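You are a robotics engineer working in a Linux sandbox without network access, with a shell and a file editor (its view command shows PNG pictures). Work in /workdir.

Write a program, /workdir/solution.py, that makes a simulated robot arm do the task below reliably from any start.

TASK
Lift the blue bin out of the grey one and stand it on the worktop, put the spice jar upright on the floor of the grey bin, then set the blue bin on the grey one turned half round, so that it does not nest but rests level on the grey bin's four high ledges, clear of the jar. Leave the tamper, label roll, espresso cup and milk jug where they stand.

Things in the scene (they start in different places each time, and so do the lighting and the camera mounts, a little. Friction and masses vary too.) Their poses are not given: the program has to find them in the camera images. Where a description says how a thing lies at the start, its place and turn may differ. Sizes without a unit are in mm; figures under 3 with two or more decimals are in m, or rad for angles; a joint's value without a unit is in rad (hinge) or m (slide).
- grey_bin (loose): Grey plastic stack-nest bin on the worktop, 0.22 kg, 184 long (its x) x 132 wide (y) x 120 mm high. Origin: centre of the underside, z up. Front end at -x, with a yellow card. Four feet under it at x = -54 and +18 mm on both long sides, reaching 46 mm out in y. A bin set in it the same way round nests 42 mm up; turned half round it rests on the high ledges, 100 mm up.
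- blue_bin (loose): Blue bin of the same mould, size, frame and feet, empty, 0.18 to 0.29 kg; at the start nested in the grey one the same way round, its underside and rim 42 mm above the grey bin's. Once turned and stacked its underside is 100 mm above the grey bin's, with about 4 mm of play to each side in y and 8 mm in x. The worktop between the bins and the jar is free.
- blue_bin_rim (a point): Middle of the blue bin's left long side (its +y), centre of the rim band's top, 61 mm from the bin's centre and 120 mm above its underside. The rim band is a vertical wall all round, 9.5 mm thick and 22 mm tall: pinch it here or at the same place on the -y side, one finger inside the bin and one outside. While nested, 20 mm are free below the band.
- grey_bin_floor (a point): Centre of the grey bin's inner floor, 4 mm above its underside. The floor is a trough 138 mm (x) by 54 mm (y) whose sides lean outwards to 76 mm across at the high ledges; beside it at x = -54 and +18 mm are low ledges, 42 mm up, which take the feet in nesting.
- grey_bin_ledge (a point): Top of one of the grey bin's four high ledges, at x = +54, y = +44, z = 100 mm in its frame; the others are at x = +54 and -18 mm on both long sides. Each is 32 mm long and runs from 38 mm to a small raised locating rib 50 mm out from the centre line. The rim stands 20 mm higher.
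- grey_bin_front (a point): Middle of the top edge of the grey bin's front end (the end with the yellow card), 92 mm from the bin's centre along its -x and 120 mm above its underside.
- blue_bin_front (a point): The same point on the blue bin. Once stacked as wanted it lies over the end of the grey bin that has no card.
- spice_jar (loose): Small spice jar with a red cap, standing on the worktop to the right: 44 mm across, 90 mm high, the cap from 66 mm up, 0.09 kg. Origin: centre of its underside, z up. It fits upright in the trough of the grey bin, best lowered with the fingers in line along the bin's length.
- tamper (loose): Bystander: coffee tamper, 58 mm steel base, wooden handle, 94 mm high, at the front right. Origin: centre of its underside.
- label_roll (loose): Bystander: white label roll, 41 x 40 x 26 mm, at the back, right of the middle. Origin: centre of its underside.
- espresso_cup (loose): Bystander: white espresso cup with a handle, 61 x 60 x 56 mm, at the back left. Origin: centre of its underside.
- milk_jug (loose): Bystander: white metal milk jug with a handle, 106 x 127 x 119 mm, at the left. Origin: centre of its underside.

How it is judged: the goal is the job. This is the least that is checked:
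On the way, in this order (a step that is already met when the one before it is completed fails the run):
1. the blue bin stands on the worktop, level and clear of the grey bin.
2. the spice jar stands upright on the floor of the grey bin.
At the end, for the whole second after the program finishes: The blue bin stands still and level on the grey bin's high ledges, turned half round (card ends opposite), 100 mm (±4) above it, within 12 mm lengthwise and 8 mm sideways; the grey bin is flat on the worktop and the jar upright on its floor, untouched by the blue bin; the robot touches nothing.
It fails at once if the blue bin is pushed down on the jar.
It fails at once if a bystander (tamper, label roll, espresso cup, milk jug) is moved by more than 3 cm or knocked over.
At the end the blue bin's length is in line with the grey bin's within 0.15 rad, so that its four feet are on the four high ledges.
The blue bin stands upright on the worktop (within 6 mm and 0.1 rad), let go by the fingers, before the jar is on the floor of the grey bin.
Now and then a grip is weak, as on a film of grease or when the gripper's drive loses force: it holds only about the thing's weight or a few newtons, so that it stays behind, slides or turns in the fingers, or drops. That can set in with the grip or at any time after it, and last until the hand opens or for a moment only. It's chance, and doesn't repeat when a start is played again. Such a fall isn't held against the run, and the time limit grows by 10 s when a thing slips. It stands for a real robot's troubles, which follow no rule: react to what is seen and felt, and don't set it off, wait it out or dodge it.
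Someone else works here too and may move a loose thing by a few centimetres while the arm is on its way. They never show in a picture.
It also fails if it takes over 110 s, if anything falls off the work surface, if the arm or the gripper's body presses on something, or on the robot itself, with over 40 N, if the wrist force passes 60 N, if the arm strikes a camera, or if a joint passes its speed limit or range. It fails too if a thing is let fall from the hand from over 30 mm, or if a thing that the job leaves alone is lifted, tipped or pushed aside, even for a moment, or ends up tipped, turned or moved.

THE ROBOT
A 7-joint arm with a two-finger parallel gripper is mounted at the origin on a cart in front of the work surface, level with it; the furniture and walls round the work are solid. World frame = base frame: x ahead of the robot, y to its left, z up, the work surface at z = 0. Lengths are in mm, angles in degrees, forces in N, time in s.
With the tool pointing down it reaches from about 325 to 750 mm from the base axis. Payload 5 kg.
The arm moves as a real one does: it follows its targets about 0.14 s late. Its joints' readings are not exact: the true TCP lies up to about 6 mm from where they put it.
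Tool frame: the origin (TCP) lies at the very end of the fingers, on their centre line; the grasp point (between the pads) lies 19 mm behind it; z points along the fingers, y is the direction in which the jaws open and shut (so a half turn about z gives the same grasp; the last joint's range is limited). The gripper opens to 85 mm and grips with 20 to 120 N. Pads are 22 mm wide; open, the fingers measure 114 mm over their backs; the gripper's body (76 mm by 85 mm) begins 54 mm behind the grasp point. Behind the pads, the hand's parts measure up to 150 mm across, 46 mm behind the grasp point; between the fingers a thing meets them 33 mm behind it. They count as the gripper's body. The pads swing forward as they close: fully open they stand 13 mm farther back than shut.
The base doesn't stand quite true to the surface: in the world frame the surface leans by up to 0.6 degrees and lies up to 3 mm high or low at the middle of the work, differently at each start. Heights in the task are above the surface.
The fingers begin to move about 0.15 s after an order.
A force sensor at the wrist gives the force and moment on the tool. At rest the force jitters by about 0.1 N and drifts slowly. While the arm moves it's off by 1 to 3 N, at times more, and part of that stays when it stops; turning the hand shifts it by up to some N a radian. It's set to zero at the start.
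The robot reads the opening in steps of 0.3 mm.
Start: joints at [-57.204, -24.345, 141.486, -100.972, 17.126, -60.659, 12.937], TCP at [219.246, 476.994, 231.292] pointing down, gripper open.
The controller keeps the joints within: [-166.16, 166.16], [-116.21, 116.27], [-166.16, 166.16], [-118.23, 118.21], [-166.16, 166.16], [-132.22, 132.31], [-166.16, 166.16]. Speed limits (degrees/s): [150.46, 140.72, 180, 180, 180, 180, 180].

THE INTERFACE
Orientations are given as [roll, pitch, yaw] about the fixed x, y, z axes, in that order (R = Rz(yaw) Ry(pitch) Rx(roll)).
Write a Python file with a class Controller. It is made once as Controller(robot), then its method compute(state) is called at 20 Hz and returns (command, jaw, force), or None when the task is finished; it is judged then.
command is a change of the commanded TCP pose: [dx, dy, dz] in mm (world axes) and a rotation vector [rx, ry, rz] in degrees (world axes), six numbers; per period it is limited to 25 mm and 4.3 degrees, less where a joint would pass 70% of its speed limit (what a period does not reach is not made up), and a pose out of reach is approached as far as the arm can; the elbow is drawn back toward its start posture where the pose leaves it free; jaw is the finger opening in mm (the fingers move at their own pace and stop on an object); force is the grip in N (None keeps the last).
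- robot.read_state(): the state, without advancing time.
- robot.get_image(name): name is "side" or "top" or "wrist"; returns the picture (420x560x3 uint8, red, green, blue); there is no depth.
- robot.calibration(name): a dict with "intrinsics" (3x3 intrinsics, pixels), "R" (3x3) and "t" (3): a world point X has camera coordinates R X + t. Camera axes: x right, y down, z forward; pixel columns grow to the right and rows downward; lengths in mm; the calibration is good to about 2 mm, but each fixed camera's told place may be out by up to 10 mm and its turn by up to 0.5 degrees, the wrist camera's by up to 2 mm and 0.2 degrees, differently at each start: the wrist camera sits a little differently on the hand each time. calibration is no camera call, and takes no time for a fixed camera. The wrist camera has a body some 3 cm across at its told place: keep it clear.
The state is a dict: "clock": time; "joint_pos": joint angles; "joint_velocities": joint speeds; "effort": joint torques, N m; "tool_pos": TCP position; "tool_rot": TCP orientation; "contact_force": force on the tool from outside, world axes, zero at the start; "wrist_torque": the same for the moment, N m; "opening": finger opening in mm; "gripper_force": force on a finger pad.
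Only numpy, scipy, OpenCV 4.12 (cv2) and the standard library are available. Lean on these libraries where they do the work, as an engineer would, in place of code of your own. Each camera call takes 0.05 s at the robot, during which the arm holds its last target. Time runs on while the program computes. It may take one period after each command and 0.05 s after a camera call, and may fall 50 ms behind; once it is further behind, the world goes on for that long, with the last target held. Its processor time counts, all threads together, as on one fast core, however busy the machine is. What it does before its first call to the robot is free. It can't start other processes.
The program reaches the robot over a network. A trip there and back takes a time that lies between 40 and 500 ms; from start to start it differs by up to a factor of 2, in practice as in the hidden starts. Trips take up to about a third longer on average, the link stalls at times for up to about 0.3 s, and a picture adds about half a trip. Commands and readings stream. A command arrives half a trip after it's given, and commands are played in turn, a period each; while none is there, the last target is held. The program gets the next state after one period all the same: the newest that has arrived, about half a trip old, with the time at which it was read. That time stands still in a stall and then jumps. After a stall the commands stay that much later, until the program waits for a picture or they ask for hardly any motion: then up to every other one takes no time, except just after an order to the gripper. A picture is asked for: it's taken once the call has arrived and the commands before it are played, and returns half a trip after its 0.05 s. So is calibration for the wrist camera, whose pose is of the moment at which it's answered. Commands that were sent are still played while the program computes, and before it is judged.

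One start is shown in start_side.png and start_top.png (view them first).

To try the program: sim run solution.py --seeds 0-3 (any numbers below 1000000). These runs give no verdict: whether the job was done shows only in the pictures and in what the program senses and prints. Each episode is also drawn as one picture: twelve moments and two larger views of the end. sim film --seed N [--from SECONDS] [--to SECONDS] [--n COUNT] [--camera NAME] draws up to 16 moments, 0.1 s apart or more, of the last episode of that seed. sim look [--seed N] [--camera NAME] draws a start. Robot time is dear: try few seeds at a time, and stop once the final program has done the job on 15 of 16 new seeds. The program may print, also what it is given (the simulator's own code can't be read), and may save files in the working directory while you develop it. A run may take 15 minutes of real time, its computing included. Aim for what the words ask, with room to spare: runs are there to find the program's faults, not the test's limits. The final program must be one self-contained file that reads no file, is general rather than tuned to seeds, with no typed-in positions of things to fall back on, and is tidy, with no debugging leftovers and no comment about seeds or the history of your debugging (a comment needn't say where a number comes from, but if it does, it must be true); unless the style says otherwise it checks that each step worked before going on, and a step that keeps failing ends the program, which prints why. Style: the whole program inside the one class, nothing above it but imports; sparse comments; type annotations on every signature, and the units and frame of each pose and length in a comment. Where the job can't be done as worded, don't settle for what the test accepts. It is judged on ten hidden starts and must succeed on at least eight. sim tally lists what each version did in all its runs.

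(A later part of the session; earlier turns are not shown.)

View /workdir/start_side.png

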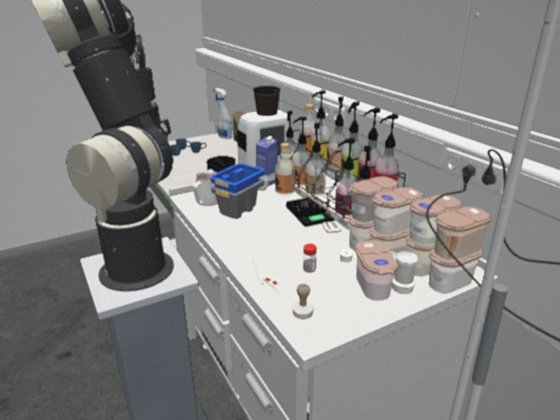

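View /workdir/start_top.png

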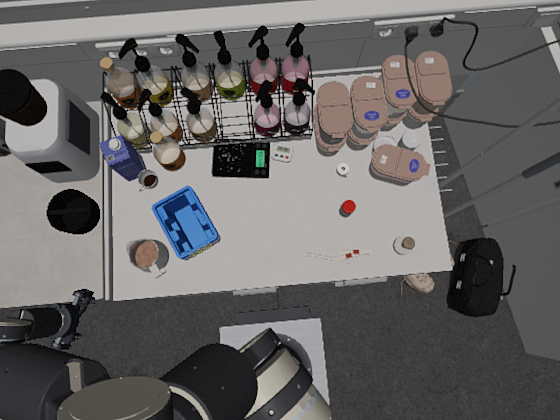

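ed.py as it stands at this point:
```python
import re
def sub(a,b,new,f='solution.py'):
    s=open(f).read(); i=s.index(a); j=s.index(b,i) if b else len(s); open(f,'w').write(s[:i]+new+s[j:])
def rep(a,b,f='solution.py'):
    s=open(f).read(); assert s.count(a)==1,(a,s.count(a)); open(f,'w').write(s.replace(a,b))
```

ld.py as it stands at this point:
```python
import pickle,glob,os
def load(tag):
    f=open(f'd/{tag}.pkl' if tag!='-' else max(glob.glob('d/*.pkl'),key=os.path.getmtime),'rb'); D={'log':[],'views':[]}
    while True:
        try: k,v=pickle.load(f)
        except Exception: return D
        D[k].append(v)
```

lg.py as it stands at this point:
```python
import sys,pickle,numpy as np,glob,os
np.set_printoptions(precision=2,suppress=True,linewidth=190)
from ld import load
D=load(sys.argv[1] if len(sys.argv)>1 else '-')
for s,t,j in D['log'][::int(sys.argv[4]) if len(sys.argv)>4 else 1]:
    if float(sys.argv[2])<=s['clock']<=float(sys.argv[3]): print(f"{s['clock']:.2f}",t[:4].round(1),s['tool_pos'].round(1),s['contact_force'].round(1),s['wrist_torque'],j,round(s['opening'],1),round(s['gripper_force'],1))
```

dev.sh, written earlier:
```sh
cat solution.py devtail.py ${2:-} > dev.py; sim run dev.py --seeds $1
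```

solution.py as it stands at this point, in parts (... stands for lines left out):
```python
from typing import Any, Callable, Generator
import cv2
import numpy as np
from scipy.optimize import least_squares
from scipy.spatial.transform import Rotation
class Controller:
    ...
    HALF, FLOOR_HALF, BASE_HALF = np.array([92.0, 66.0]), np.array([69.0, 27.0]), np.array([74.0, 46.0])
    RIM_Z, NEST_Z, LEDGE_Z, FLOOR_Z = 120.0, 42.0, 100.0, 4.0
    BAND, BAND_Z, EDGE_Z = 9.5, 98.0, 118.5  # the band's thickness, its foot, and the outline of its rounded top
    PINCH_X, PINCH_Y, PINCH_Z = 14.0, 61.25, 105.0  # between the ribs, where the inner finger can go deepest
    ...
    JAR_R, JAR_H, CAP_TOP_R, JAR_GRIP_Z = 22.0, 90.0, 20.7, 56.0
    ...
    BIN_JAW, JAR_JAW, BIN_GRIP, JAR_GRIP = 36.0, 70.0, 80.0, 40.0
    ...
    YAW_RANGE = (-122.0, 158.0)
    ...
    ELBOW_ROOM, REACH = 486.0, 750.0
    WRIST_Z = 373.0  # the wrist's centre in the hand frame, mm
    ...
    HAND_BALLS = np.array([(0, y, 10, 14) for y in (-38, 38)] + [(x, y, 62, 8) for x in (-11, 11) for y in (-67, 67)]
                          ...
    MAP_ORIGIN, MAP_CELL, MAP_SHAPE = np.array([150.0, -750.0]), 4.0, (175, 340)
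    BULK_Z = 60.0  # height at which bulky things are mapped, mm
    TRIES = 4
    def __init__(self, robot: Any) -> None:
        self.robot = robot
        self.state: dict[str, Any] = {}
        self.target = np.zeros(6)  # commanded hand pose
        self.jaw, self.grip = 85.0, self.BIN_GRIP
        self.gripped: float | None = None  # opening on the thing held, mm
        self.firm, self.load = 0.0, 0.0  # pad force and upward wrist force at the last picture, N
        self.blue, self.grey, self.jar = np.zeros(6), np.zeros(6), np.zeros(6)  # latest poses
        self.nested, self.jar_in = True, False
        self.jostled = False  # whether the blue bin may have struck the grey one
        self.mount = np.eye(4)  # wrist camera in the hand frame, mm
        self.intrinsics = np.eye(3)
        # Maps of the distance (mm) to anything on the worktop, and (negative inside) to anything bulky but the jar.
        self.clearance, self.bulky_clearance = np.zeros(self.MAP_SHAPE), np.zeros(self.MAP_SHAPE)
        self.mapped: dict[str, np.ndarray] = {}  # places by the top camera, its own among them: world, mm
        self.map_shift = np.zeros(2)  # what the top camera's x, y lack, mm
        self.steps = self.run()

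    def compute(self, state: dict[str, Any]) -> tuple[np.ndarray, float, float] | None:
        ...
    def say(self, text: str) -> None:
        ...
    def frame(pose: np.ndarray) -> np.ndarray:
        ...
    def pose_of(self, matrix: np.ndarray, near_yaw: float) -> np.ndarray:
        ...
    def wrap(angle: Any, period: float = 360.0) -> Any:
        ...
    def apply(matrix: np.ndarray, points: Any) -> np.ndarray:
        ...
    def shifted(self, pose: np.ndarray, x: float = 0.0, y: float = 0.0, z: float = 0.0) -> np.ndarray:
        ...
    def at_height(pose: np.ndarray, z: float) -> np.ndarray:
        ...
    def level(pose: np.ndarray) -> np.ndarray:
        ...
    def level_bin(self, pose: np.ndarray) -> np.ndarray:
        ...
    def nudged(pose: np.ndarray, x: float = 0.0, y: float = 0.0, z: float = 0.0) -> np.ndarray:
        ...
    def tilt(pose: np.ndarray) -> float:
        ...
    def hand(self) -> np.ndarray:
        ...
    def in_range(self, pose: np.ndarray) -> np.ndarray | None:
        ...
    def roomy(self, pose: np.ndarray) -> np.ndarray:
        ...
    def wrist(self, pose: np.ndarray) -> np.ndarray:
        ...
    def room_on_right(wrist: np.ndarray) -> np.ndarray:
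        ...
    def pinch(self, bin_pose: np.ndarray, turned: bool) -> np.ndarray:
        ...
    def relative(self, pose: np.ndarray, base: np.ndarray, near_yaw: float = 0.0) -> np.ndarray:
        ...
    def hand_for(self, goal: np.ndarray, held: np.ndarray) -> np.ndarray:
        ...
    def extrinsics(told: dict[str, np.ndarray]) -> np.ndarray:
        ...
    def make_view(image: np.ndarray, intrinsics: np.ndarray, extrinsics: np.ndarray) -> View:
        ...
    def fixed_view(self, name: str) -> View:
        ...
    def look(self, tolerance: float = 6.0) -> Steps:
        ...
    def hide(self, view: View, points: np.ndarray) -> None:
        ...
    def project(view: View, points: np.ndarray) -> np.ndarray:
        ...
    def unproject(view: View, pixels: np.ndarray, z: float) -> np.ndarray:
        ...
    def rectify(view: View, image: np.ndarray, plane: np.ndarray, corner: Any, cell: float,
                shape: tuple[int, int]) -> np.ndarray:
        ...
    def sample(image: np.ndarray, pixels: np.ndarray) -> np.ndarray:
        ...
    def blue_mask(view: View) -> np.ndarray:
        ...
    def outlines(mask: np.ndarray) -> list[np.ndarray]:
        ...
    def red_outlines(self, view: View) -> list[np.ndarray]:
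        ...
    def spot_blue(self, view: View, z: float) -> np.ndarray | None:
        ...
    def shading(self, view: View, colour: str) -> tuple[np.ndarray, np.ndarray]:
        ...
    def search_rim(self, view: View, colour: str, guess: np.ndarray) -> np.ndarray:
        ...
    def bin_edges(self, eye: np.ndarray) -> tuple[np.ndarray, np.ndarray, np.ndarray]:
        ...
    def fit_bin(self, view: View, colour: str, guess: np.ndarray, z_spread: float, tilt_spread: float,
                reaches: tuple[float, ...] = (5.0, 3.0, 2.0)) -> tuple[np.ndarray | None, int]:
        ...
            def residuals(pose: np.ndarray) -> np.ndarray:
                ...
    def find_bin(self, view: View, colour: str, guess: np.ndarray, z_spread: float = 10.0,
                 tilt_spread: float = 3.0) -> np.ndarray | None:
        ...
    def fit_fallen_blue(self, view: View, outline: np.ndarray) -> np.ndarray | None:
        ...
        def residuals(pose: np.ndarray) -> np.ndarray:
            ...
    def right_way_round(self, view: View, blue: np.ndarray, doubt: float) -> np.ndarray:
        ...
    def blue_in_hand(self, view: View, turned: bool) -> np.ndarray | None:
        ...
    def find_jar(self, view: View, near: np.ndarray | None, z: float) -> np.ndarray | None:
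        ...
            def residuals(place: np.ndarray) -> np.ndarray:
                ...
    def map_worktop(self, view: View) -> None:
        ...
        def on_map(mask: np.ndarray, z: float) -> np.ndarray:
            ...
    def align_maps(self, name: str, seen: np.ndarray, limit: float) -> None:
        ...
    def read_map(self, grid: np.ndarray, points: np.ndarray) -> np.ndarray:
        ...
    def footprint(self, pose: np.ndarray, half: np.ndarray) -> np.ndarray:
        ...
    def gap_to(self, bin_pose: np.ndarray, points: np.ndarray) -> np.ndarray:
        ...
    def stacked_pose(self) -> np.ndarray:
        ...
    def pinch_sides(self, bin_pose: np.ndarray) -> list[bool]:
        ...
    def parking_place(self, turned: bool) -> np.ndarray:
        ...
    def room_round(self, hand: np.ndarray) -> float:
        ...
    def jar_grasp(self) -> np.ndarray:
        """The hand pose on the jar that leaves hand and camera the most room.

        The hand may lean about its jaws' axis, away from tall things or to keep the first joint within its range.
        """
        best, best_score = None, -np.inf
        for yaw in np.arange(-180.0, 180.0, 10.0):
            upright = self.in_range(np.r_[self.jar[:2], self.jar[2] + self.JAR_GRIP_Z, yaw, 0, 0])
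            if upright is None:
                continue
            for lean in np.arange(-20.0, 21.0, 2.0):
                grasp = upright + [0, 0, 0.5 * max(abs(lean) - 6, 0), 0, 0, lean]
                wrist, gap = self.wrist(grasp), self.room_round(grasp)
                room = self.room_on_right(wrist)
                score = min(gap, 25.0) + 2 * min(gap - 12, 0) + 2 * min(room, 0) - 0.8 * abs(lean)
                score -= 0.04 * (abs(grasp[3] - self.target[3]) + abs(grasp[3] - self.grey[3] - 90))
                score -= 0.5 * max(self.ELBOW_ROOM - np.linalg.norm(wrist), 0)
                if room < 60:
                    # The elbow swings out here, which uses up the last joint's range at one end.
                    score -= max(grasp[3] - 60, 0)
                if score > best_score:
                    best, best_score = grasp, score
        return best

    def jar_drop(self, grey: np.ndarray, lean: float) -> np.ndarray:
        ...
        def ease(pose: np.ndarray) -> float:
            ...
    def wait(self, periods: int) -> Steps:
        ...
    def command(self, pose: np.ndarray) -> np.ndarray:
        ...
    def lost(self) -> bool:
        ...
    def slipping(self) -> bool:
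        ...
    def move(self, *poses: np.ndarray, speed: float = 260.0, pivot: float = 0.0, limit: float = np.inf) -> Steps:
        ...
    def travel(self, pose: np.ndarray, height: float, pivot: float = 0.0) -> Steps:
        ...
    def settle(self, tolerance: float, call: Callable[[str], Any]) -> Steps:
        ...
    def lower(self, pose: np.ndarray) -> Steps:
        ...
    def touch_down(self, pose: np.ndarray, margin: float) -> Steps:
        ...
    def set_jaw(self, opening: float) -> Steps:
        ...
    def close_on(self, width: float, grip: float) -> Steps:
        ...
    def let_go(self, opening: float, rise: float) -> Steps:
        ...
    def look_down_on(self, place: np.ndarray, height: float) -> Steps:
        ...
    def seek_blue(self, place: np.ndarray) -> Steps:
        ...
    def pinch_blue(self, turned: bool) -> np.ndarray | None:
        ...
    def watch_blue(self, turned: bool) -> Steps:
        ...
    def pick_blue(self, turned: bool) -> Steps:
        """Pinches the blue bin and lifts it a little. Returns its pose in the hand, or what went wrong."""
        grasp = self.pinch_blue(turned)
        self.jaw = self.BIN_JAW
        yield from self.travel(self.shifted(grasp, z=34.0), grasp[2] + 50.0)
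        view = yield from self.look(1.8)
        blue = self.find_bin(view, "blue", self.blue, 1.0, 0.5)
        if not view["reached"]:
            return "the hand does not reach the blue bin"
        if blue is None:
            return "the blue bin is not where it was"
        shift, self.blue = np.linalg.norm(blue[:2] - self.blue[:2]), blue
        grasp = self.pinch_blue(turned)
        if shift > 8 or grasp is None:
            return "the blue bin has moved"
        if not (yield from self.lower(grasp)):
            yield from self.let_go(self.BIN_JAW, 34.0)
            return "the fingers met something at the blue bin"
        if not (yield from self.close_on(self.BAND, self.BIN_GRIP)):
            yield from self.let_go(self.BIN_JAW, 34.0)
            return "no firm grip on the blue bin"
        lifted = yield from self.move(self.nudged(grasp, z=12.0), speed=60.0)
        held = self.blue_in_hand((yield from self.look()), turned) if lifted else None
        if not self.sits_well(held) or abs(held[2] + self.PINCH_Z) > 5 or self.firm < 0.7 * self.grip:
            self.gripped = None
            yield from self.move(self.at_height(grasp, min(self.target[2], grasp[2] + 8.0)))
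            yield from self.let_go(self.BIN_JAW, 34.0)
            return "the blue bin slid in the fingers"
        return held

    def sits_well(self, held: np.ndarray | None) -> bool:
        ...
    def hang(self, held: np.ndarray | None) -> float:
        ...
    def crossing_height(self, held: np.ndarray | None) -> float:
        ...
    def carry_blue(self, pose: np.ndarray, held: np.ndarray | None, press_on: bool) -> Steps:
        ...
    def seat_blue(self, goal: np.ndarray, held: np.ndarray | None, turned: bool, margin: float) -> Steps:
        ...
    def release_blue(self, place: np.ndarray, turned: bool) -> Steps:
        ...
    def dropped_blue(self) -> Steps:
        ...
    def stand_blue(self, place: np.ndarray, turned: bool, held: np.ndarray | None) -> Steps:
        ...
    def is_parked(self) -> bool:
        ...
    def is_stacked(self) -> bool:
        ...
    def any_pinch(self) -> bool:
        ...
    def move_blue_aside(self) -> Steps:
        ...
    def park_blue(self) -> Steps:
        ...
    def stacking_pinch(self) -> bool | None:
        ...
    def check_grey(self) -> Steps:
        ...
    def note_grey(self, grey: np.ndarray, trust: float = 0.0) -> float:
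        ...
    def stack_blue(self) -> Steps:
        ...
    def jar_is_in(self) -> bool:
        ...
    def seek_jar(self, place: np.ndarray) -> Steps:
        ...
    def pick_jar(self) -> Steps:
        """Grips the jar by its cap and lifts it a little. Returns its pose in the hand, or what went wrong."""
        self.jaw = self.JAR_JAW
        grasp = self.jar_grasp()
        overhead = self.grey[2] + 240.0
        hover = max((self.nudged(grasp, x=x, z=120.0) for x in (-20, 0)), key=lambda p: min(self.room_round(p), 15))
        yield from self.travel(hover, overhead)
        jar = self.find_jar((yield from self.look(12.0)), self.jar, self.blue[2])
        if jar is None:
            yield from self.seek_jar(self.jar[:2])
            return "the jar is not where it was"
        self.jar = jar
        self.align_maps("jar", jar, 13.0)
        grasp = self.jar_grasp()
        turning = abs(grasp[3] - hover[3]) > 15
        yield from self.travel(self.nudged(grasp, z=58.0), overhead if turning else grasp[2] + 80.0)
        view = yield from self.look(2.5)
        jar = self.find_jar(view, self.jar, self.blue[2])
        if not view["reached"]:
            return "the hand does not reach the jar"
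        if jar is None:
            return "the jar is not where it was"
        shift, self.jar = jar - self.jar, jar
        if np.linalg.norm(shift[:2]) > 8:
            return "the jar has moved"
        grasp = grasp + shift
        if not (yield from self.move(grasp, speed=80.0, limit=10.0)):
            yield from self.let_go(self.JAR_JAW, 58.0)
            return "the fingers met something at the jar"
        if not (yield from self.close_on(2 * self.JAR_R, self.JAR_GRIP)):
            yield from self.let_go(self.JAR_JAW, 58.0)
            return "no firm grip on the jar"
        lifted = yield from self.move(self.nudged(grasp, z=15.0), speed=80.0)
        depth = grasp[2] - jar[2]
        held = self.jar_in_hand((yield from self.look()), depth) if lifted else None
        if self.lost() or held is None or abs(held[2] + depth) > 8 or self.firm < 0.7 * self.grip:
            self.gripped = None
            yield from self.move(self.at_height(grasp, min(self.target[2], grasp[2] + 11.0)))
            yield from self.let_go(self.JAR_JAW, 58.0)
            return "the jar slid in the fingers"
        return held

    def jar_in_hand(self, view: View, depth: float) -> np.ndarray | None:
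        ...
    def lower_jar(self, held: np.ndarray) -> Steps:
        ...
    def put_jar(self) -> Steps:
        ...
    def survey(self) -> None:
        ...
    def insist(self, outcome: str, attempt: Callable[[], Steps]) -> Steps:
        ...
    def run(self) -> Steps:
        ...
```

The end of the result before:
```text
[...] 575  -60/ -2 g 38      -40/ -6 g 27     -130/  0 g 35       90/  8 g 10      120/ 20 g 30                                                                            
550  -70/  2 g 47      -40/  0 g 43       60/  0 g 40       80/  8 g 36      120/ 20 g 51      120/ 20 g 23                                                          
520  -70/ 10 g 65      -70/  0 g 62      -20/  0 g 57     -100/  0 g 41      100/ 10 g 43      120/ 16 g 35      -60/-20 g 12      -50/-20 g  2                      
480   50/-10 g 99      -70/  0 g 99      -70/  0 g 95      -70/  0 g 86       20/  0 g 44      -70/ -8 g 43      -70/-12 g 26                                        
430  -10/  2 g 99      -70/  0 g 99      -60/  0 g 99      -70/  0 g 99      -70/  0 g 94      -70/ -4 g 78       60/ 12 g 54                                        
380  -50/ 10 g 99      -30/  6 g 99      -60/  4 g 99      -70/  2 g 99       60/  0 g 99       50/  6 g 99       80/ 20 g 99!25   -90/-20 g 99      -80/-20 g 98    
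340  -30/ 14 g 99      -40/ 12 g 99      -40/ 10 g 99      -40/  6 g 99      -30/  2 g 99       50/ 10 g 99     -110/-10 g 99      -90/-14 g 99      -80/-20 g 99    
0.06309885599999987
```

```bash
cd /workdir && python3 - <<'E'
from ed import *
rep('''        self.mount = np.eye(4)''','''        self.failed_yaws: list[float] = []  # hand yaws at which the jar could not be reached
        self.mount = np.eye(4)''')
rep('''            if upright is None:
                continue
''','''            if upright is None or any(abs(upright[3] - failed) < 15 for failed in self.failed_yaws):
                continue
''')
rep('''        if not view["reached"]:
            return "the hand does not reach the jar"
''','''        if not view["reached"]:
            self.failed_yaws.append(grasp[3])
            return "the hand does not reach the jar"
''')
rep('''            yield from self.let_go(self.JAR_JAW, 58.0)
            return "the fingers met something at the jar"
''','''            self.failed_yaws.append(grasp[3])
            yield from self.let_go(self.JAR_JAW, 58.0)
            return "the fingers met something at the jar"
''')
E
awk 'length>120' solution.py; sed -n '/def map_worktop/,/def footprint/p;/def room_round/,/def jar_drop/p;/def pick_jar/,/def jar_in_hand/p' solution.py; bash dev.sh 109,39,34,65
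```

```text
    def map_worktop(self, view: View) -> None:
        """Marks all that is not bare worktop, whose colour is taken between the bins and the jar."""
        smooth = cv2.GaussianBlur(view["image"], (3, 3), 0)
        between = np.linspace(self.blue[:3], self.jar[:3], 40)[16:36] * [1, 1, 0]
        seeds = self.project(view, between).round().astype(int)
        colours = smooth[seeds[:, 1], seeds[:, 0]]
        colour = np.median(colours, axis=0)
        edges = cv2.morphologyEx(smooth, cv2.MORPH_GRADIENT, np.ones((3, 3), np.uint8)).max(axis=2)
        bare = (np.abs(smooth / colour - 1).max(axis=2) < 0.22) & (edges < 0.07 * colour.mean())
        labels = cv2.connectedComponents(bare.astype(np.uint8), connectivity=4)[1]
        worktop = np.bincount(labels[seeds[:, 1], seeds[:, 0]], minlength=2)[1:].argmax() + 1
        free = (labels == worktop).astype(np.uint8)

        def on_map(mask: np.ndarray, z: float) -> np.ndarray:
            return self.rectify(view, mask, self.frame(np.array([0, 0, z, 0, 0, 0])), self.MAP_ORIGIN,
                                self.MAP_CELL, self.MAP_SHAPE)

        self.clearance = cv2.distanceTransform(on_map(free, 0.0), cv2.DIST_L2, 5) * self.MAP_CELL
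        # The jar is no obstacle to its own grasp; nor are thin or wholly pale patches: litter and the low label roll.
        ring = (self.JAR_R + 6) * np.exp(2j * np.pi * np.arange(18) / 18)
        jar = np.array([(point.real, point.imag, z) for point in ring for z in (0, self.JAR_H)])
        cv2.fillConvexPoly(free, cv2.convexHull(self.project(view, self.jar[:3] + jar).round().astype(np.int32)), 1)
        pale = free | ((smooth / colour).min(axis=2) > 0.72)
        thick, dark = (cv2.morphologyEx(1 - on_map(mask, self.BULK_Z), cv2.MORPH_OPEN,
                                        cv2.getStructuringElement(cv2.MORPH_ELLIPSE, (size, size)))
                       for mask, size in ((free, 7), (pale, 6)))
        patches = cv2.connectedComponents(thick)[1]
        bulky = np.isin(patches, patches[(thick & dark) > 0]).astype(np.uint8)
        outside, inside = (cv2.distanceTransform(mask, cv2.DIST_L2, 5) for mask in (1 - bulky, bulky))
        self.bulky_clearance = (outside - inside) * self.MAP_CELL
        self.mapped = {"blue": self.blue[:3], "jar": self.jar[:3], "eye": view["eye"]}

    def align_maps(self, name: str, seen: np.ndarray, limit: float) -> None:
        """Shifts the maps on to a thing seen close up, unless it is over limit (mm) off and so has been moved."""
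        shift = seen[:2] - self.mapped[name][:2]
        if np.linalg.norm(shift - self.map_shift) < limit:
            self.map_shift = shift

    def read_map(self, grid: np.ndarray, points: np.ndarray) -> np.ndarray:
        """A map's values at world x, y points (mm)."""
        cells = np.round((points - self.map_shift - self.MAP_ORIGIN) / self.MAP_CELL).astype(int)
        cells = np.clip(cells, 0, np.array(self.MAP_SHAPE) - 1)
        return grid[cells[..., 0], cells[..., 1]]

    def footprint(self, pose: np.ndarray, half: np.ndarray) -> np.ndarray:
    def room_round(self, hand: np.ndarray) -> float:
        """The least gap (mm) from the open hand and its camera at that pose to the blue bin and bulky things."""
        balls = np.vstack([self.HAND_BALLS, np.r_[self.mount[:3, 3], 20.0]])
        centres = self.apply(self.frame(hand), balls[:, :3])
        # A point is free if the worktop is bare beneath it, or behind it as the top camera looks.
        eye = self.mapped["eye"]
        behind = eye + (centres - eye) * (eye[2] - self.BULK_Z) / (eye[2] - centres[:, 2:])
        gaps = self.read_map(self.bulky_clearance, np.array([centres, behind])[..., :2]).max(axis=0)
        to_blue = np.hypot(self.gap_to(self.blue, centres[:, :2]), np.maximum(centres[:, 2] - self.RIM_Z - 10, 0))
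        return float(np.min(np.minimum(gaps, to_blue) - balls[:, 3]))

    def jar_grasp(self) -> np.ndarray:
        """The hand pose on the jar that leaves hand and camera the most room.

        The hand may lean about its jaws' axis, away from tall things or to keep the first joint within its range.
        """
        best, best_score = None, -np.inf
        for yaw in np.arange(-180.0, 180.0, 10.0):
            upright = self.in_range(np.r_[self.jar[:2], self.jar[2] + self.JAR_GRIP_Z, yaw, 0, 0])
            if upright is None or any(abs(upright[3] - failed) < 15 for failed in self.failed_yaws):
                continue
            for lean in np.arange(-20.0, 21.0, 2.0):
                grasp = upright + [0, 0, 0.5 * max(abs(lean) - 6, 0), 0, 0, lean]
                wrist, gap = self.wrist(grasp), self.room_round(grasp)
                room = self.room_on_right(wrist)
                score = min(gap, 25.0) + 2 * min(gap - 12, 0) + 2 * min(room, 0) - 0.8 * abs(lean)
                score -= 0.04 * (abs(grasp[3] - self.target[3]) + abs(grasp[3] - self.grey[3] - 90))
                score -= 0.5 * max(self.ELBOW_ROOM - np.linalg.norm(wrist), 0)
                if room < 60:
                    # The elbow swings out here, which uses up the last joint's range at one end.
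                    score -= max(grasp[3] - 60, 0)
                if score > best_score:
                    best, best_score = grasp, score
        return best

    def jar_drop(self, grey: np.ndarray, lean: float) -> np.ndarray:
    def pick_jar(self) -> Steps:
        """Grips the jar by its cap and lifts it a little. Returns its pose in the hand, or what went wrong."""
        self.jaw = self.JAR_JAW
        grasp = self.jar_grasp()
        overhead = self.grey[2] + 240.0
        hover = max((self.nudged(grasp, x=x, z=120.0) for x in (-20, 0)), key=lambda p: min(self.room_round(p), 15))
        yield from self.travel(hover, overhead)
        jar = self.find_jar((yield from self.look(12.0)), self.jar, self.blue[2])
        if jar is None:
            yield from self.seek_jar(self.jar[:2])
            return "the jar is not where it was"
        self.jar = jar
        self.align_maps("jar", jar, 13.0)
        grasp = self.jar_grasp()
        turning = abs(grasp[3] - hover[3]) > 15
        yield from self.travel(self.nudged(grasp, z=58.0), overhead if turning else grasp[2] + 80.0)
        view = yield from self.look(2.5)
        jar = self.find_jar(view, self.jar, self.blue[2])
        if not view["reached"]:
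            self.failed_yaws.append(grasp[3])
            return "the hand does not reach the jar"
        if jar is None:
            return "the jar is not where it was"
        shift, self.jar = jar - self.jar, jar
        if np.linalg.norm(shift[:2]) > 8:
            return "the jar has moved"
        grasp = grasp + shift
        if not (yield from self.move(grasp, speed=80.0, limit=10.0)):
            self.failed_yaws.append(grasp[3])
            yield from self.let_go(self.JAR_JAW, 58.0)
            return "the fingers met something at the jar"
        if not (yield from self.close_on(2 * self.JAR_R, self.JAR_GRIP)):
            yield from self.let_go(self.JAR_JAW, 58.0)
            return "no firm grip on the jar"
        lifted = yield from self.move(self.nudged(grasp, z=15.0), speed=80.0)
        depth = grasp[2] - jar[2]
        held = self.jar_in_hand((yield from self.look()), depth) if lifted else None
        if self.lost() or held is None or abs(held[2] + depth) > 8 or self.firm < 0.7 * self.grip:
            self.gripped = None
            yield from self.move(self.at_height(grasp, min(self.target[2], grasp[2] + 11.0)))
            yield from self.let_go(self.JAR_JAW, 58.0)
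            return "the jar slid in the fingers"
        return held

    def jar_in_hand(self, view: View, depth: float) -> np.ndarray | None:
seed 109: ran (57.46 s, 0.41 s of it while the program computed)
  peaks (forces smoothed over 0.04 s; joint_speed as a share of its limit): {'wrist_N': 19.23, 'joint_speed': 0.57}
  printed:
    tag 2071796_52
     17.6 s  the blue bin stands on the worktop
     38.6 s  the jar stands in the grey bin
     56.1 s  the blue bin rests on the ledges
     56.1 s  seen in the grey bin's frame: x -0.3, y 0.8, z 101.3 mm, turned 180.3 degrees
seed 39: ran (58.32 s, 0.41 s of it while the program computed)
  peaks (forces smoothed over 0.04 s; joint_speed as a share of its limit): {'wrist_N': 19.36, 'joint_speed': 0.46}
  printed:
    tag 2071829_40
     20.2 s  the blue bin stands on the worktop
     39.6 s  the jar stands in the grey bin
     57.0 s  the blue bin rests on the ledges
     57.0 s  seen in the grey bin's frame: x -0.3, y 0.3, z 99.0 mm, turned 179.8 degrees
seed 34: ran (63.17 s, 0.37 s of it while the program computed)
  peaks (forces smoothed over 0.04 s; joint_speed as a share of its limit): {'wrist_N': 20.4, 'joint_speed': 0.43}
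  printed:
    tag 2071826_46
     21.4 s  the blue bin stands on the worktop
     43.1 s  the jar stands in the grey bin
     61.8 s  the blue bin rests on the ledges
     61.8 s  seen in the grey bin's frame: x -0.6, y 1.4, z 100.3 mm, turned 179.9 degrees
seed 65: ran (68.03 s, 0.41 s of it while the program computed)
  peaks (forces smoothed over 0.04 s; joint_speed as a share of its limit): {'wrist_N': 25.52, 'joint_speed': 0.66}; upsets: ['spice_jar was moved 23 mm at 21.7 s']
  printed:
    tag 2071798_53
     18.9 s  the blue bin stands on the worktop
     46.1 s  the jar stands in the grey bin
     66.6 s  the blue bin rests on the ledges
     66.6 s  seen in the grey bin's frame: x 0.7, y 0.2, z 100.0 mm, turned 180.1 degrees
seed 34 drawn, picture: /workdir/pics/film_42_34.png
seed 39 drawn, picture: /workdir/pics/film_42_39.png
seed 65 drawn, picture: /workdir/pics/film_42_65.png
seed 109 drawn, picture: /workdir/pics/film_42_109.png
4 run
```

```bash
cd /workdir && python3 - <<'E'
from ld import load
import numpy as np
np.set_printoptions(precision=1,suppress=True,linewidth=190)
for tag in ('2071796_52','2071829_40','2071826_46','2071798_53'):
    D=load(tag); print(tag)
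    for i,v in enumerate(D['views']):
        if 17<v['clock']<47: print(' ',i,round(v['clock'],1),v.get('hand'),v.get('reached'),v['poses'][2][:3],v['state']['joint_pos'].round(0))
    L=D['log']; last=-9
    for s,t,j in L:
        f=np.linalg.norm(s['contact_force'])
        if f>9 and s['clock']-last>1.5: last=s['clock']; print('   F',round(s['clock'],1),s['tool_pos'],s['contact_force'],j)
E
```

```bash
cd /workdir && python3 lg.py 2071798_53 28 44 4 | cut -c1-150
```

```text
2071796_52
  5 17.6 [572.7 -54.4 207.4 -70.1  -0.2  -0.1] True [ 576.2 -325.3    0. ] [-137.  -34.  146.  -91.   20.  -62.   74.]
  6 21.9 [ 577.2 -325.1  185.   109.9   -0.2   20. ] True [ 576.2 -325.3    0. ] [-157.  -34.  156. -100.   -8.  -42. -101.]
  7 23.3 [ 578.1 -324.1  123.7  110.    -0.1   20. ] True [ 577.5 -324.4    1.4] [-155.  -42.  153. -102.   -2.  -33. -103.]
  8 26.6 [ 576.4 -323.3   80.2  110.     0.1   20. ] True [ 576.8 -323.1    2.7] [-153.  -50.  149. -103.    9.  -28. -111.]
  9 30.3 [454.7 197.6 209.3  69.5   0.1  19.8] True [ 576.8 -323.1    2.7] [-95. -46. 132. -90.  24. -77. -38.]
  10 38.6 [434.8 148.1 196.9  69.4  -0.2   0.5] True [ 576.8 -323.1    2.7] [ -91.  -17.  135. -118.   15.  -51.  -34.]
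  11 40.9 [ 498.1 -112.2  212.8  110.1   -0.1   -0. ] True [456.4 200.6   4.4] [-137.  -21.  148. -106.   13.  -57. -105.]
  12 42.5 [ 481.7 -102.   143.2  110.    -0.2   -0.1] True [456.4 200.6   4.4] [-138.  -27.  151. -113.   19.  -44. -108.]
  13 45.9 [ 480.6 -101.7  120.   110.2    0.1    0. ] True [456.4 200.6   4.4] [-137.  -31.  150. -114.   23.  -41. -112.]
   F 15.6 [594.4 -62.5 106.5] [2.9 2.2 8.5] 36.0
   F 25.2 [ 577.3 -323.    66.1] [ 0.3  0.4 13.2] 0.0
   F 36.5 [454.1 200.9  63.7] [-1.3  0.9 10.4] 62.0
   F 44.5 [ 480.9 -101.3  108.5] [-1.8 -0.6 15.3] 0.0
2071829_40
  5 20.2 [569.  -46.6 209.9 -60.   -0.3  -0.1] True [ 595.7 -269.7    0. ] [-136.  -33.  147.  -91.   20.  -62.   66.]
  6 22.6 [ 579.3 -259.2  183.1  -30.     0.2  -16.2] True [ 595.7 -269.7    0. ] [-152.  -30.  150. -105.   10.  -35.   26.]
  7 24.0 [ 598.8 -273.4  117.8  -30.     0.2  -16.2] True [ 597.5 -274.1   -3.1] [-157.  -40.  154. -102.   16.  -28.   21.]
  8 27.3 [ 596.3 -275.5   72.6  -30.    -0.   -16. ] True [ 596.5 -275.2   -3.3] [-158.  -45.  154. -102.   22.  -24.   16.]
  9 30.9 [500.5 223.5 207.5  77.5  -0.  -16.1] True [ 596.5 -275.2   -3.3] [-119.  -18.  163. -107.   20.  -43.  -45.]
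  10 39.6 [486.2 171.1 203.7  77.4   0.   -0.1] True [ 596.5 -275.2   -3.3] [-102.  -26.  140. -105.   20.  -56.  -48.]
  11 41.9 [ 505.  -118.4  209.8  120.2   -0.    -0. ] True [496.2 226.5   7.7] [-141.  -23.  151. -104.   13.  -57. -115.]
  12 43.3 [ 484.7 -111.8  140.7  120.    -0.2   -0. ] True [496.2 226.5   7.7] [-141.  -27.  153. -112.   18.  -44. -118.]
  13 46.5 [ 483.9 -111.5  117.8  120.2    0.1    0. ] True [496.2 226.5   7.7] [-140.  -32.  151. -113.   23.  -41. -123.]
   F 25.8 [ 597.1 -275.3   58.6] [-2.5 -3.6 20.7] 0.0
   F 45.2 [ 484.3 -111.   106.4] [-6.1 -1.4 18.9] 0.0
   F 55.0 [499.  288.3 210. ] [-2.  1.  9.] 36.0
2071826_46
  5 21.4 [572.8 -73.5 205.9 -70.   -0.1  -0.1] True [ 579.4 -303.     0. ] [-139.  -34.  147.  -90.   20.  -62.   73.]
  6 25.6 [ 580.1 -302.8  179.9  100.    -0.1   10. ] True [ 579.4 -303.     0. ] [-162.  -40.  156.  -85.    7.  -56. -105.]
  7 27.1 [ 582.  -312.7  110.9  100.    -0.1   10. ] True [ 581.4 -313.2   -6.7] [-163.  -47.  154.  -87.   12.  -47. -109.]
  8 30.5 [ 580.  -312.1   66.3  100.     0.1   10. ] True [ 580.2 -312.2   -6.5] [-163.  -52.  153.  -88.   16.  -42. -111.]
  9 34.1 [485.5 163.6 200.7  82.    0.1   9.8] True [ 580.2 -312.2   -6.5] [ -98.  -36.  134. -100.   21.  -63.  -52.]
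  10 43.1 [476.1 106.7 195.   82.4   0.1   0.6] True [ 580.2 -312.2   -6.5] [-105.  -22.  141. -111.   17.  -53.  -55.]
  11 45.3 [ 498.1 -132.3  207.2  110.3   -0.1   -0.1] True [484.8 161.8   1.6] [-141.  -23.  150. -105.   14.  -56. -108.]
  12 46.9 [ 477.5 -127.1  137.2  110.    -0.1   -0.1] True [484.8 161.8   1.6] [-142.  -28.  152. -113.   19.  -44. -111.]
   F 7.0 [506.2 222.1 143.7] [-0.7  3.1 12.1] 0.0
   F 28.9 [ 580.4 -312.2   52.4] [-1.6 -0.8 14.7] 0.0
   F 40.9 [484.1 162.3  56.6] [-0.8 -0.5 10.9] 62.0
   F 48.9 [ 476.7 -126.5  102.7] [-3.4 -0.2 21.4] 0.0
2071798_53
  5 18.9 [569.  -46.5 205.8 -60.   -0.2  -0. ] True [ 469. -474.    0.] [-136.  -33.  147.  -92.   20.  -61.   65.]
  6 22.2 [ 459.6 -456.4  184.4  -60.     0.2  -20.1] True [ 469. -474.    0.] [-165.  -34.  141. -108.   13.  -31.   33.]
  7 24.3 [ 487.8 -465.6  118.4  -50.4   -0.1  -19.9] True [ 489.8 -466.    -4.2] [-166.  -57.  124.  -98.   62.  -38.  -17.]
  8 27.6 [ 486.3 -464.5   75.8  -50.4   -0.2  -19.9] True [ 488.8 -465.7   -3.5] [-166.  -75.  110.  -97.   87.  -52.  -33.]
  9 32.6 [480.7 245.7 209.6  78.3  -0.1 -19.9] True [ 488.8 -465.7   -3.5] [ -96.  -41.  111. -108.   66.  -61.  -91.]
  10 46.1 [467.9 189.5 201.3  78.2  -0.1  -0.3] True [ 488.8 -465.7   -3.5] [ -92.  -41.  117. -104.   42.  -62.  -69.]
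   F 26.2 [ 488.  -463.8   62.2] [ 2.8  2.6 16.7] 0.0
   F 54.4 [ 483.  -114.2  104.6] [-2.9 -3.7  8. ] 0.0
   F 64.5 [461.3 311.7 206.7] [-1.   3.5 11.9] 36.0
```

```text
28.11 [ 488.8 -465.7  147.1  -50. ] [ 486.4 -464.8   79.6] [ 2.   1.1 -0.5] [ 0.24  0.22 -0.06] 0.0 40.5 40.4
28.32 [ 488.7 -460.4  191.3  -49. ] [ 484.8 -464.8  105. ] [ 0.5  2.2 -4.5] [ 0.22  0.25 -0.05] 0.0 40.5 40.4
28.52 [ 488.4 -427.2  213.5  -43. ] [ 487.8 -464.4  153. ] [ 1.   1.6 -2.9] [ 0.2   0.21 -0.06] 0.0 40.5 40.4
28.70 [ 488.  -377.   222.5  -33.9] [ 486.9 -460.1  193. ] [ 1.9 -0.1 -0.7] [ 0.12  0.23 -0.07] 0.0 40.5 40.4
28.92 [ 487.5 -326.3  231.1  -24.7] [ 485.1 -425.9  217.1] [ 1.6 -1.3 -2.1] [ 0.13  0.29 -0.07] 0.0 40.5 40.4
29.11 [ 487.  -275.6  239.7  -15.5] [ 487.2 -379.5  226.1] [-0.6  1.9  0. ] [ 0.13  0.29 -0.05] 0.0 40.5 40.4
29.32 [ 486.5 -224.9  248.2   -6.3] [ 487.1 -326.1  234.8] [ 2.3 -1.6  0.1] [ 0.11  0.32 -0.05] 0.0 40.5 40.4
29.51 [ 486.1 -174.2  256.8    2.9] [ 486.9 -278.1  243.1] [ 1.2  2.1 -2.3] [ 0.05  0.32 -0.02] 0.0 40.5 40.4
29.72 [ 485.6 -123.4  263.6   12. ] [ 486.4 -225.1  251.7] [-0.2  1.3 -2.2] [ 0.01  0.33 -0.02] 0.0 40.5 40.4
29.93 [485.1 -72.7 260.9  21.2] [ 486.  -172.   260.5] [ 2.8  1.6 -1.4] [-0.04  0.34 -0.01] 0.0 40.5 40.4
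30.10 [484.6 -22.  252.5  30.4] [ 485.3 -127.9  266.3] [-2.4  1.1 -1.3] [-0.12  0.33 -0.03] 0.0 40.5 40.4
30.29 [484.2  28.7 243.9  39.6] [485.2 -77.4 265.5] [-1.9  1.9 -3.7] [-0.13  0.29 -0.  ] 0.0 40.5 40.4
30.52 [483.7  79.4 235.4  48.8] [484.1 -21.3 256.2] [-0.6  0.6 -0.9] [-0.17  0.28 -0.  ] 0.0 40.5 40.4
30.72 [483.2 130.1 226.8  58. ] [483.2  25.2 246.5] [ 0.7  4.2 -4.2] [-0.21  0.26 -0.02] 0.0 40.5 40.4
30.91 [482.8 180.8 218.2  67.2] [482.2  76.6 239.1] [-0.3  2.1 -0.1] [-0.23  0.22  0.01] 0.0 40.5 40.4
31.12 [482.3 226.2 210.5  75.4] [481.8 129.9 230.7] [ 0.1 -0.8 -0.7] [-0.28  0.18  0.01] 0.0 40.5 40.4
31.32 [482.2 243.7 207.6  78.6] [481.4 182.7 222. ] [-0.4  0.9 -1.1] [-0.29  0.12  0.01] 0.0 40.5 40.4
31.52 [482.2 244.2 207.5  78.7] [481.3 226.7 214.2] [ 1.3  1.4 -0.7] [-0.23  0.08  0.02] 0.0 40.5 40.4
31.73 [482.2 244.2 207.5  78.7] [480.2 243.9 210.1] [ 0.1 -0.3 -1.7] [-0.27  0.09  0.01] 0.0 40.5 40.4
32.28 [482.1 244.1 207.3  78.7] [481.  245.5 210.5] [-0.  -0.4 -1.3] [-0.3   0.07  0.02] 0.0 40.5 40.4
32.82 [481.2 242.8 202.5  78.7] [480.7 245.9 210.2] [ 0.4 -0.7 -1.4] [-0.3   0.07  0.01] 0.0 40.5 40.4
33.02 [480.3 241.5 197.7  78.6] [480.6 245.4 209. ] [ 0.2 -0.8 -1.1] [-0.29  0.04 -0.01] 0.0 40.5 40.4
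33.22 [480.2 241.5 194.9  78.6] [478.9 244.6 204.1] [ 0.2  0.2 -1.2] [-0.31  0.07  0.02] 0.0 40.5 40.4
33.41 [480.2 241.5 178.4  78.6] [478.8 242.7 200.4] [ 0.5 -0.8 -1.5] [-0.32  0.07 -0.  ] 0.0 40.5 40.4
33.61 [480.2 241.5 153.4  78.6] [478.9 243.4 197.4] [ 0.5 -0.  -1.5] [-0.3   0.05  0.  ] 0.0 40.5 40.4
33.80 [480.2 241.5 128.3  78.6] [478.7 244.4 183.5] [-1.2  0.2 -1.5] [-0.29  0.07 -0.  ] 0.0 40.5 40.4
34.02 [480.2 241.5 103.1  78.6] [478.6 242.5 155.6] [ 0.7 -1.1 -2.5] [-0.31  0.07 -0.01] 0.0 40.5 40.4
34.20 [480.2 241.5  83.1  78.6] [478.6 242.2 132.4] [ 0.3 -0.  -1.6] [-0.3   0.06  0.01] 0.0 40.5 40.4
34.42 [480.2 241.5  77.9  78.6] [478.5 242.2 104.3] [ 0.   0.1 -0. ] [-0.32  0.07  0.01] 0.0 40.5 40.4
34.62 [480.2 241.5  76.7  78.6] [478.3 241.2  85. ] [-0.   0.  -1.8] [-0.31  0.06  0.  ] 0.0 40.5 40.4
34.82 [480.2 241.5  72.2  78.6] [478.8 242.   80.2] [-0.   0.1 -1.4] [-0.31  0.07  0.  ] 0.0 40.5 40.4
34.99 [480.2 241.5  69.2  78.6] [479.  243.9  80.4] [ 0.6 -0.4 -0.8] [-0.3   0.07  0.01] 0.0 40.5 40.4
35.22 [480.2 241.5  68.9  78.6] [478.8 243.3  74.6] [ 0.2 -1.1 -1. ] [-0.28  0.06  0.01] 0.0 40.5 40.4
35.42 [480.2 241.5  68.9  78.6] [478.2 242.2  70.8] [ 0.3 -0.1 -1.1] [-0.31  0.06  0.  ] 0.0 40.5 40.4
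35.84 [480.2 241.5  68.9  78.6] [478.5 243.3  71.5] [ 0.2 -0.6 -1.1] [-0.33  0.06  0.01] 0.0 40.5 40.4
36.05 [480.2 241.5  68.9  78.6] [479.1 242.5  71.5] [-0.   0.1 -0.4] [-0.32  0.06 -0.  ] 0.0 40.5 40.4
36.23 [480.2 241.5  68.9  78.6] [478.2 242.6  70.3] [-0.3 -0.  -1.8] [-0.31  0.06  0.01] 0.0 40.5 40.4
36.43 [480.2 241.5  68.9  78.6] [478.8 243.1  71.7] [ 0.1  0.1 -1.2] [-0.3   0.07  0.01] 0.0 40.5 40.4
36.64 [480.2 241.5  68.9  78.6] [478.8 243.1  71.6] [ 0.  -0.6 -1.2] [-0.31  0.06 -0.  ] 0.0 40.5 40.4
36.83 [480.2 241.5  68.9  78.6] [478.9 243.   71.7] [ 0.1 -0.5 -1.5] [-0.31  0.07  0.01] 0.0 40.5 40.4
37.04 [480.2 241.5  68.9  78.6] [478.8 242.6  71.2] [ 0.3 -0.4 -1.2] [-0.31  0.06  0.01] 0.0 40.5 40.4
37.23 [480.2 241.5  68.9  78.6] [478.8 242.6  71.1] [ 0.5 -0.3 -1.2] [-0.31  0.07  0.01] 0.0 40.5 40.4
37.41 [480.2 241.5  68.9  78.6] [478.8 242.6  71.2] [ 0.4 -0.5 -1.2] [-0.31  0.08  0.  ] 0.0 40.5 40.4
37.65 [480.2 241.5  68.9  78.6] [478.7 242.8  71.2] [ 0.3 -0.4 -1.3] [-0.3   0.09 -0.  ] 0.0 40.5 40.4
37.83 [480.2 241.5  68.9  78.6] [478.7 242.8  71.2] [ 0.1 -0.4 -1.4] [-0.32  0.06 -0.  ] 0.0 40.5 40.4
38.04 [480.2 241.5  68.9  78.6] [478.7 242.8  71.2] [ 0.2 -0.4 -1.2] [-0.3   0.06  0.  ] 0.0 40.5 40.4
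38.24 [480.2 241.5  68.9  78.6] [478.7 242.8  71.2] [ 0.1 -0.5 -1.4] [-0.3   0.06  0.01] 0.0 40.5 40.4
38.43 [480.2 241.5  68.9  78.6] [478.7 242.8  71.2] [ 0.3 -0.6 -1.3] [-0.29  0.06  0.01] 0.0 40.5 40.4
38.63 [480.2 241.5  68.9  78.6] [478.7 242.8  71.2] [ 0.1 -0.4 -1.2] [-0.3   0.06  0.01] 0.0 40.5 40.4
38.83 [480.2 241.5  68.9  78.6] [478.7 242.8  71.2] [ 0.2 -0.6 -1.3] [-0.31  0.07  0.  ] 0.0 40.5 40.4
39.03 [480.2 241.5  68.9  78.6] [478.7 242.8  71.2] [ 0.2 -0.3 -1.2] [-0.31  0.08  0.01] 0.0 40.5 40.4
39.25 [480.2 241.5  68.9  78.6] [478.7 242.8  71.1] [ 0.1 -0.4 -1.2] [-0.3   0.06 -0.  ] 0.0 40.5 40.4
39.44 [480.2 241.5  68.9  78.6] [478.7 242.8  71.2] [ 0.4 -0.3 -1.3] [-0.31  0.07 -0.  ] 0.0 40.5 40.4
39.62 [480.2 241.5  68.9  78.6] [478.7 242.8  71.2] [ 0.2 -0.6 -1.3] [-0.32  0.07  0.01] 0.0 40.5 40.4
39.83 [480.2 241.5  68.9  78.6] [478.7 242.8  71.2] [ 0.3 -0.4 -1.4] [-0.32  0.07  0.  ] 0.0 40.5 40.4
40.04 [480.2 241.5  68.9  78.6] [478.7 242.8  71.2] [ 0.3 -0.4 -1.4] [-0.29  0.07  0.  ] 0.0 40.5 40.4
40.25 [480.2 241.5  68.9  78.6] [478.7 242.8  71.2] [ 0.2 -0.5 -1.4] [-0.31  0.06  0.  ] 0.0 40.5 40.4
40.45 [480.2 241.5  68.9  78.6] [478.7 242.8  71.2] [ 0.1 -0.3 -1.3] [-0.31  0.07  0.  ] 0.0 40.5 40.4
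40.64 [480.2 241.5  68.9  78.6] [478.7 242.8  71.2] [ 0.3 -0.4 -1.3] [-0.31  0.06  0.01] 0.0 40.5 40.4
40.84 [480.2 241.5  68.9  78.6] [478.7 242.8  71.2] [ 0.2 -0.5 -1.3] [-0.29  0.07 -0.  ] 0.0 40.5 40.4
41.05 [480.2 241.5  68.9  78.6] [478.7 242.8  71.2] [-0.  -0.5 -1.2] [-0.3   0.07  0.  ] 0.0 40.5 40.4
41.23 [480.2 241.5  68.9  78.6] [478.7 242.8  71.2] [ 0.2 -0.7 -1.2] [-0.29  0.06  0.02] 0.0 40.5 40.4
41.43 [480.2 241.5  68.9  78.6] [478.7 242.8  71.1] [ 0.3 -0.5 -1.3] [-0.3   0.06  0.01] 0.0 40.5 40.4
41.64 [480.2 241.5  68.9  78.6] [478.7 242.8  71.2] [ 0.2 -0.4 -1.4] [-0.3   0.08 -0.01] 0.0 40.5 40.4
41.84 [480.2 241.5  68.9  78.6] [478.7 242.8  71.2] [ 0.3 -0.5 -1.1] [-0.31  0.07 -0.  ] 0.0 40.5 40.4
42.05 [480.2 241.5  68.9  78.6] [478.7 242.8  71.2] [-0.  -0.3 -1.3] [-0.31  0.06  0.02] 0.0 40.5 40.4
42.23 [480.2 241.5  68.9  78.6] [478.7 242.8  71.2] [ 0.4 -0.5 -1.3] [-0.3   0.07  0.01] 0.0 40.5 40.4
42.44 [480.2 241.5  68.9  78.6] [478.7 242.8  71.2] [ 0.5 -0.3 -1.1] [-0.31  0.07  0.01] 0.0 40.5 40.4
42.64 [480.2 241.5  68.9  78.6] [478.7 242.8  71.2] [ 0.4 -0.4 -1.2] [-0.31  0.06  0.01] 0.0 40.5 40.4
42.85 [480.2 241.5  68.9  78.6] [478.7 242.8  71.1] [ 0.2 -0.4 -1.3] [-0.29  0.05 -0.02] 0.0 40.5 40.4
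43.03 [480.2 241.5  68.9  78.6] [478.7 242.8  71.1] [ 0.2 -0.5 -1.3] [-0.3   0.06 -0.  ] 0.0 40.5 40.4
43.24 [480.2 241.5  68.9  78.6] [478.7 242.8  71.2] [ 0.3 -0.4 -1.4] [-0.31  0.06 -0.01] 0.0 40.5 40.4
43.42 [480.2 241.5  68.9  78.6] [478.7 242.8  71.1] [ 0.2 -0.4 -1.1] [-0.29  0.06  0.  ] 0.0 40.5 40.4
43.63 [480.2 241.5  68.9  78.6] [478.7 242.8  71.2] [ 0.2 -0.3 -1.4] [-0.29  0.08  0.  ] 0.0 40.5 40.4
43.84 [480.2 241.5  68.9  78.6] [478.7 242.8  71.2] [ 0.4 -0.5 -1.4] [-0.33  0.06  0.  ] 62.0 40.5 40.4
```

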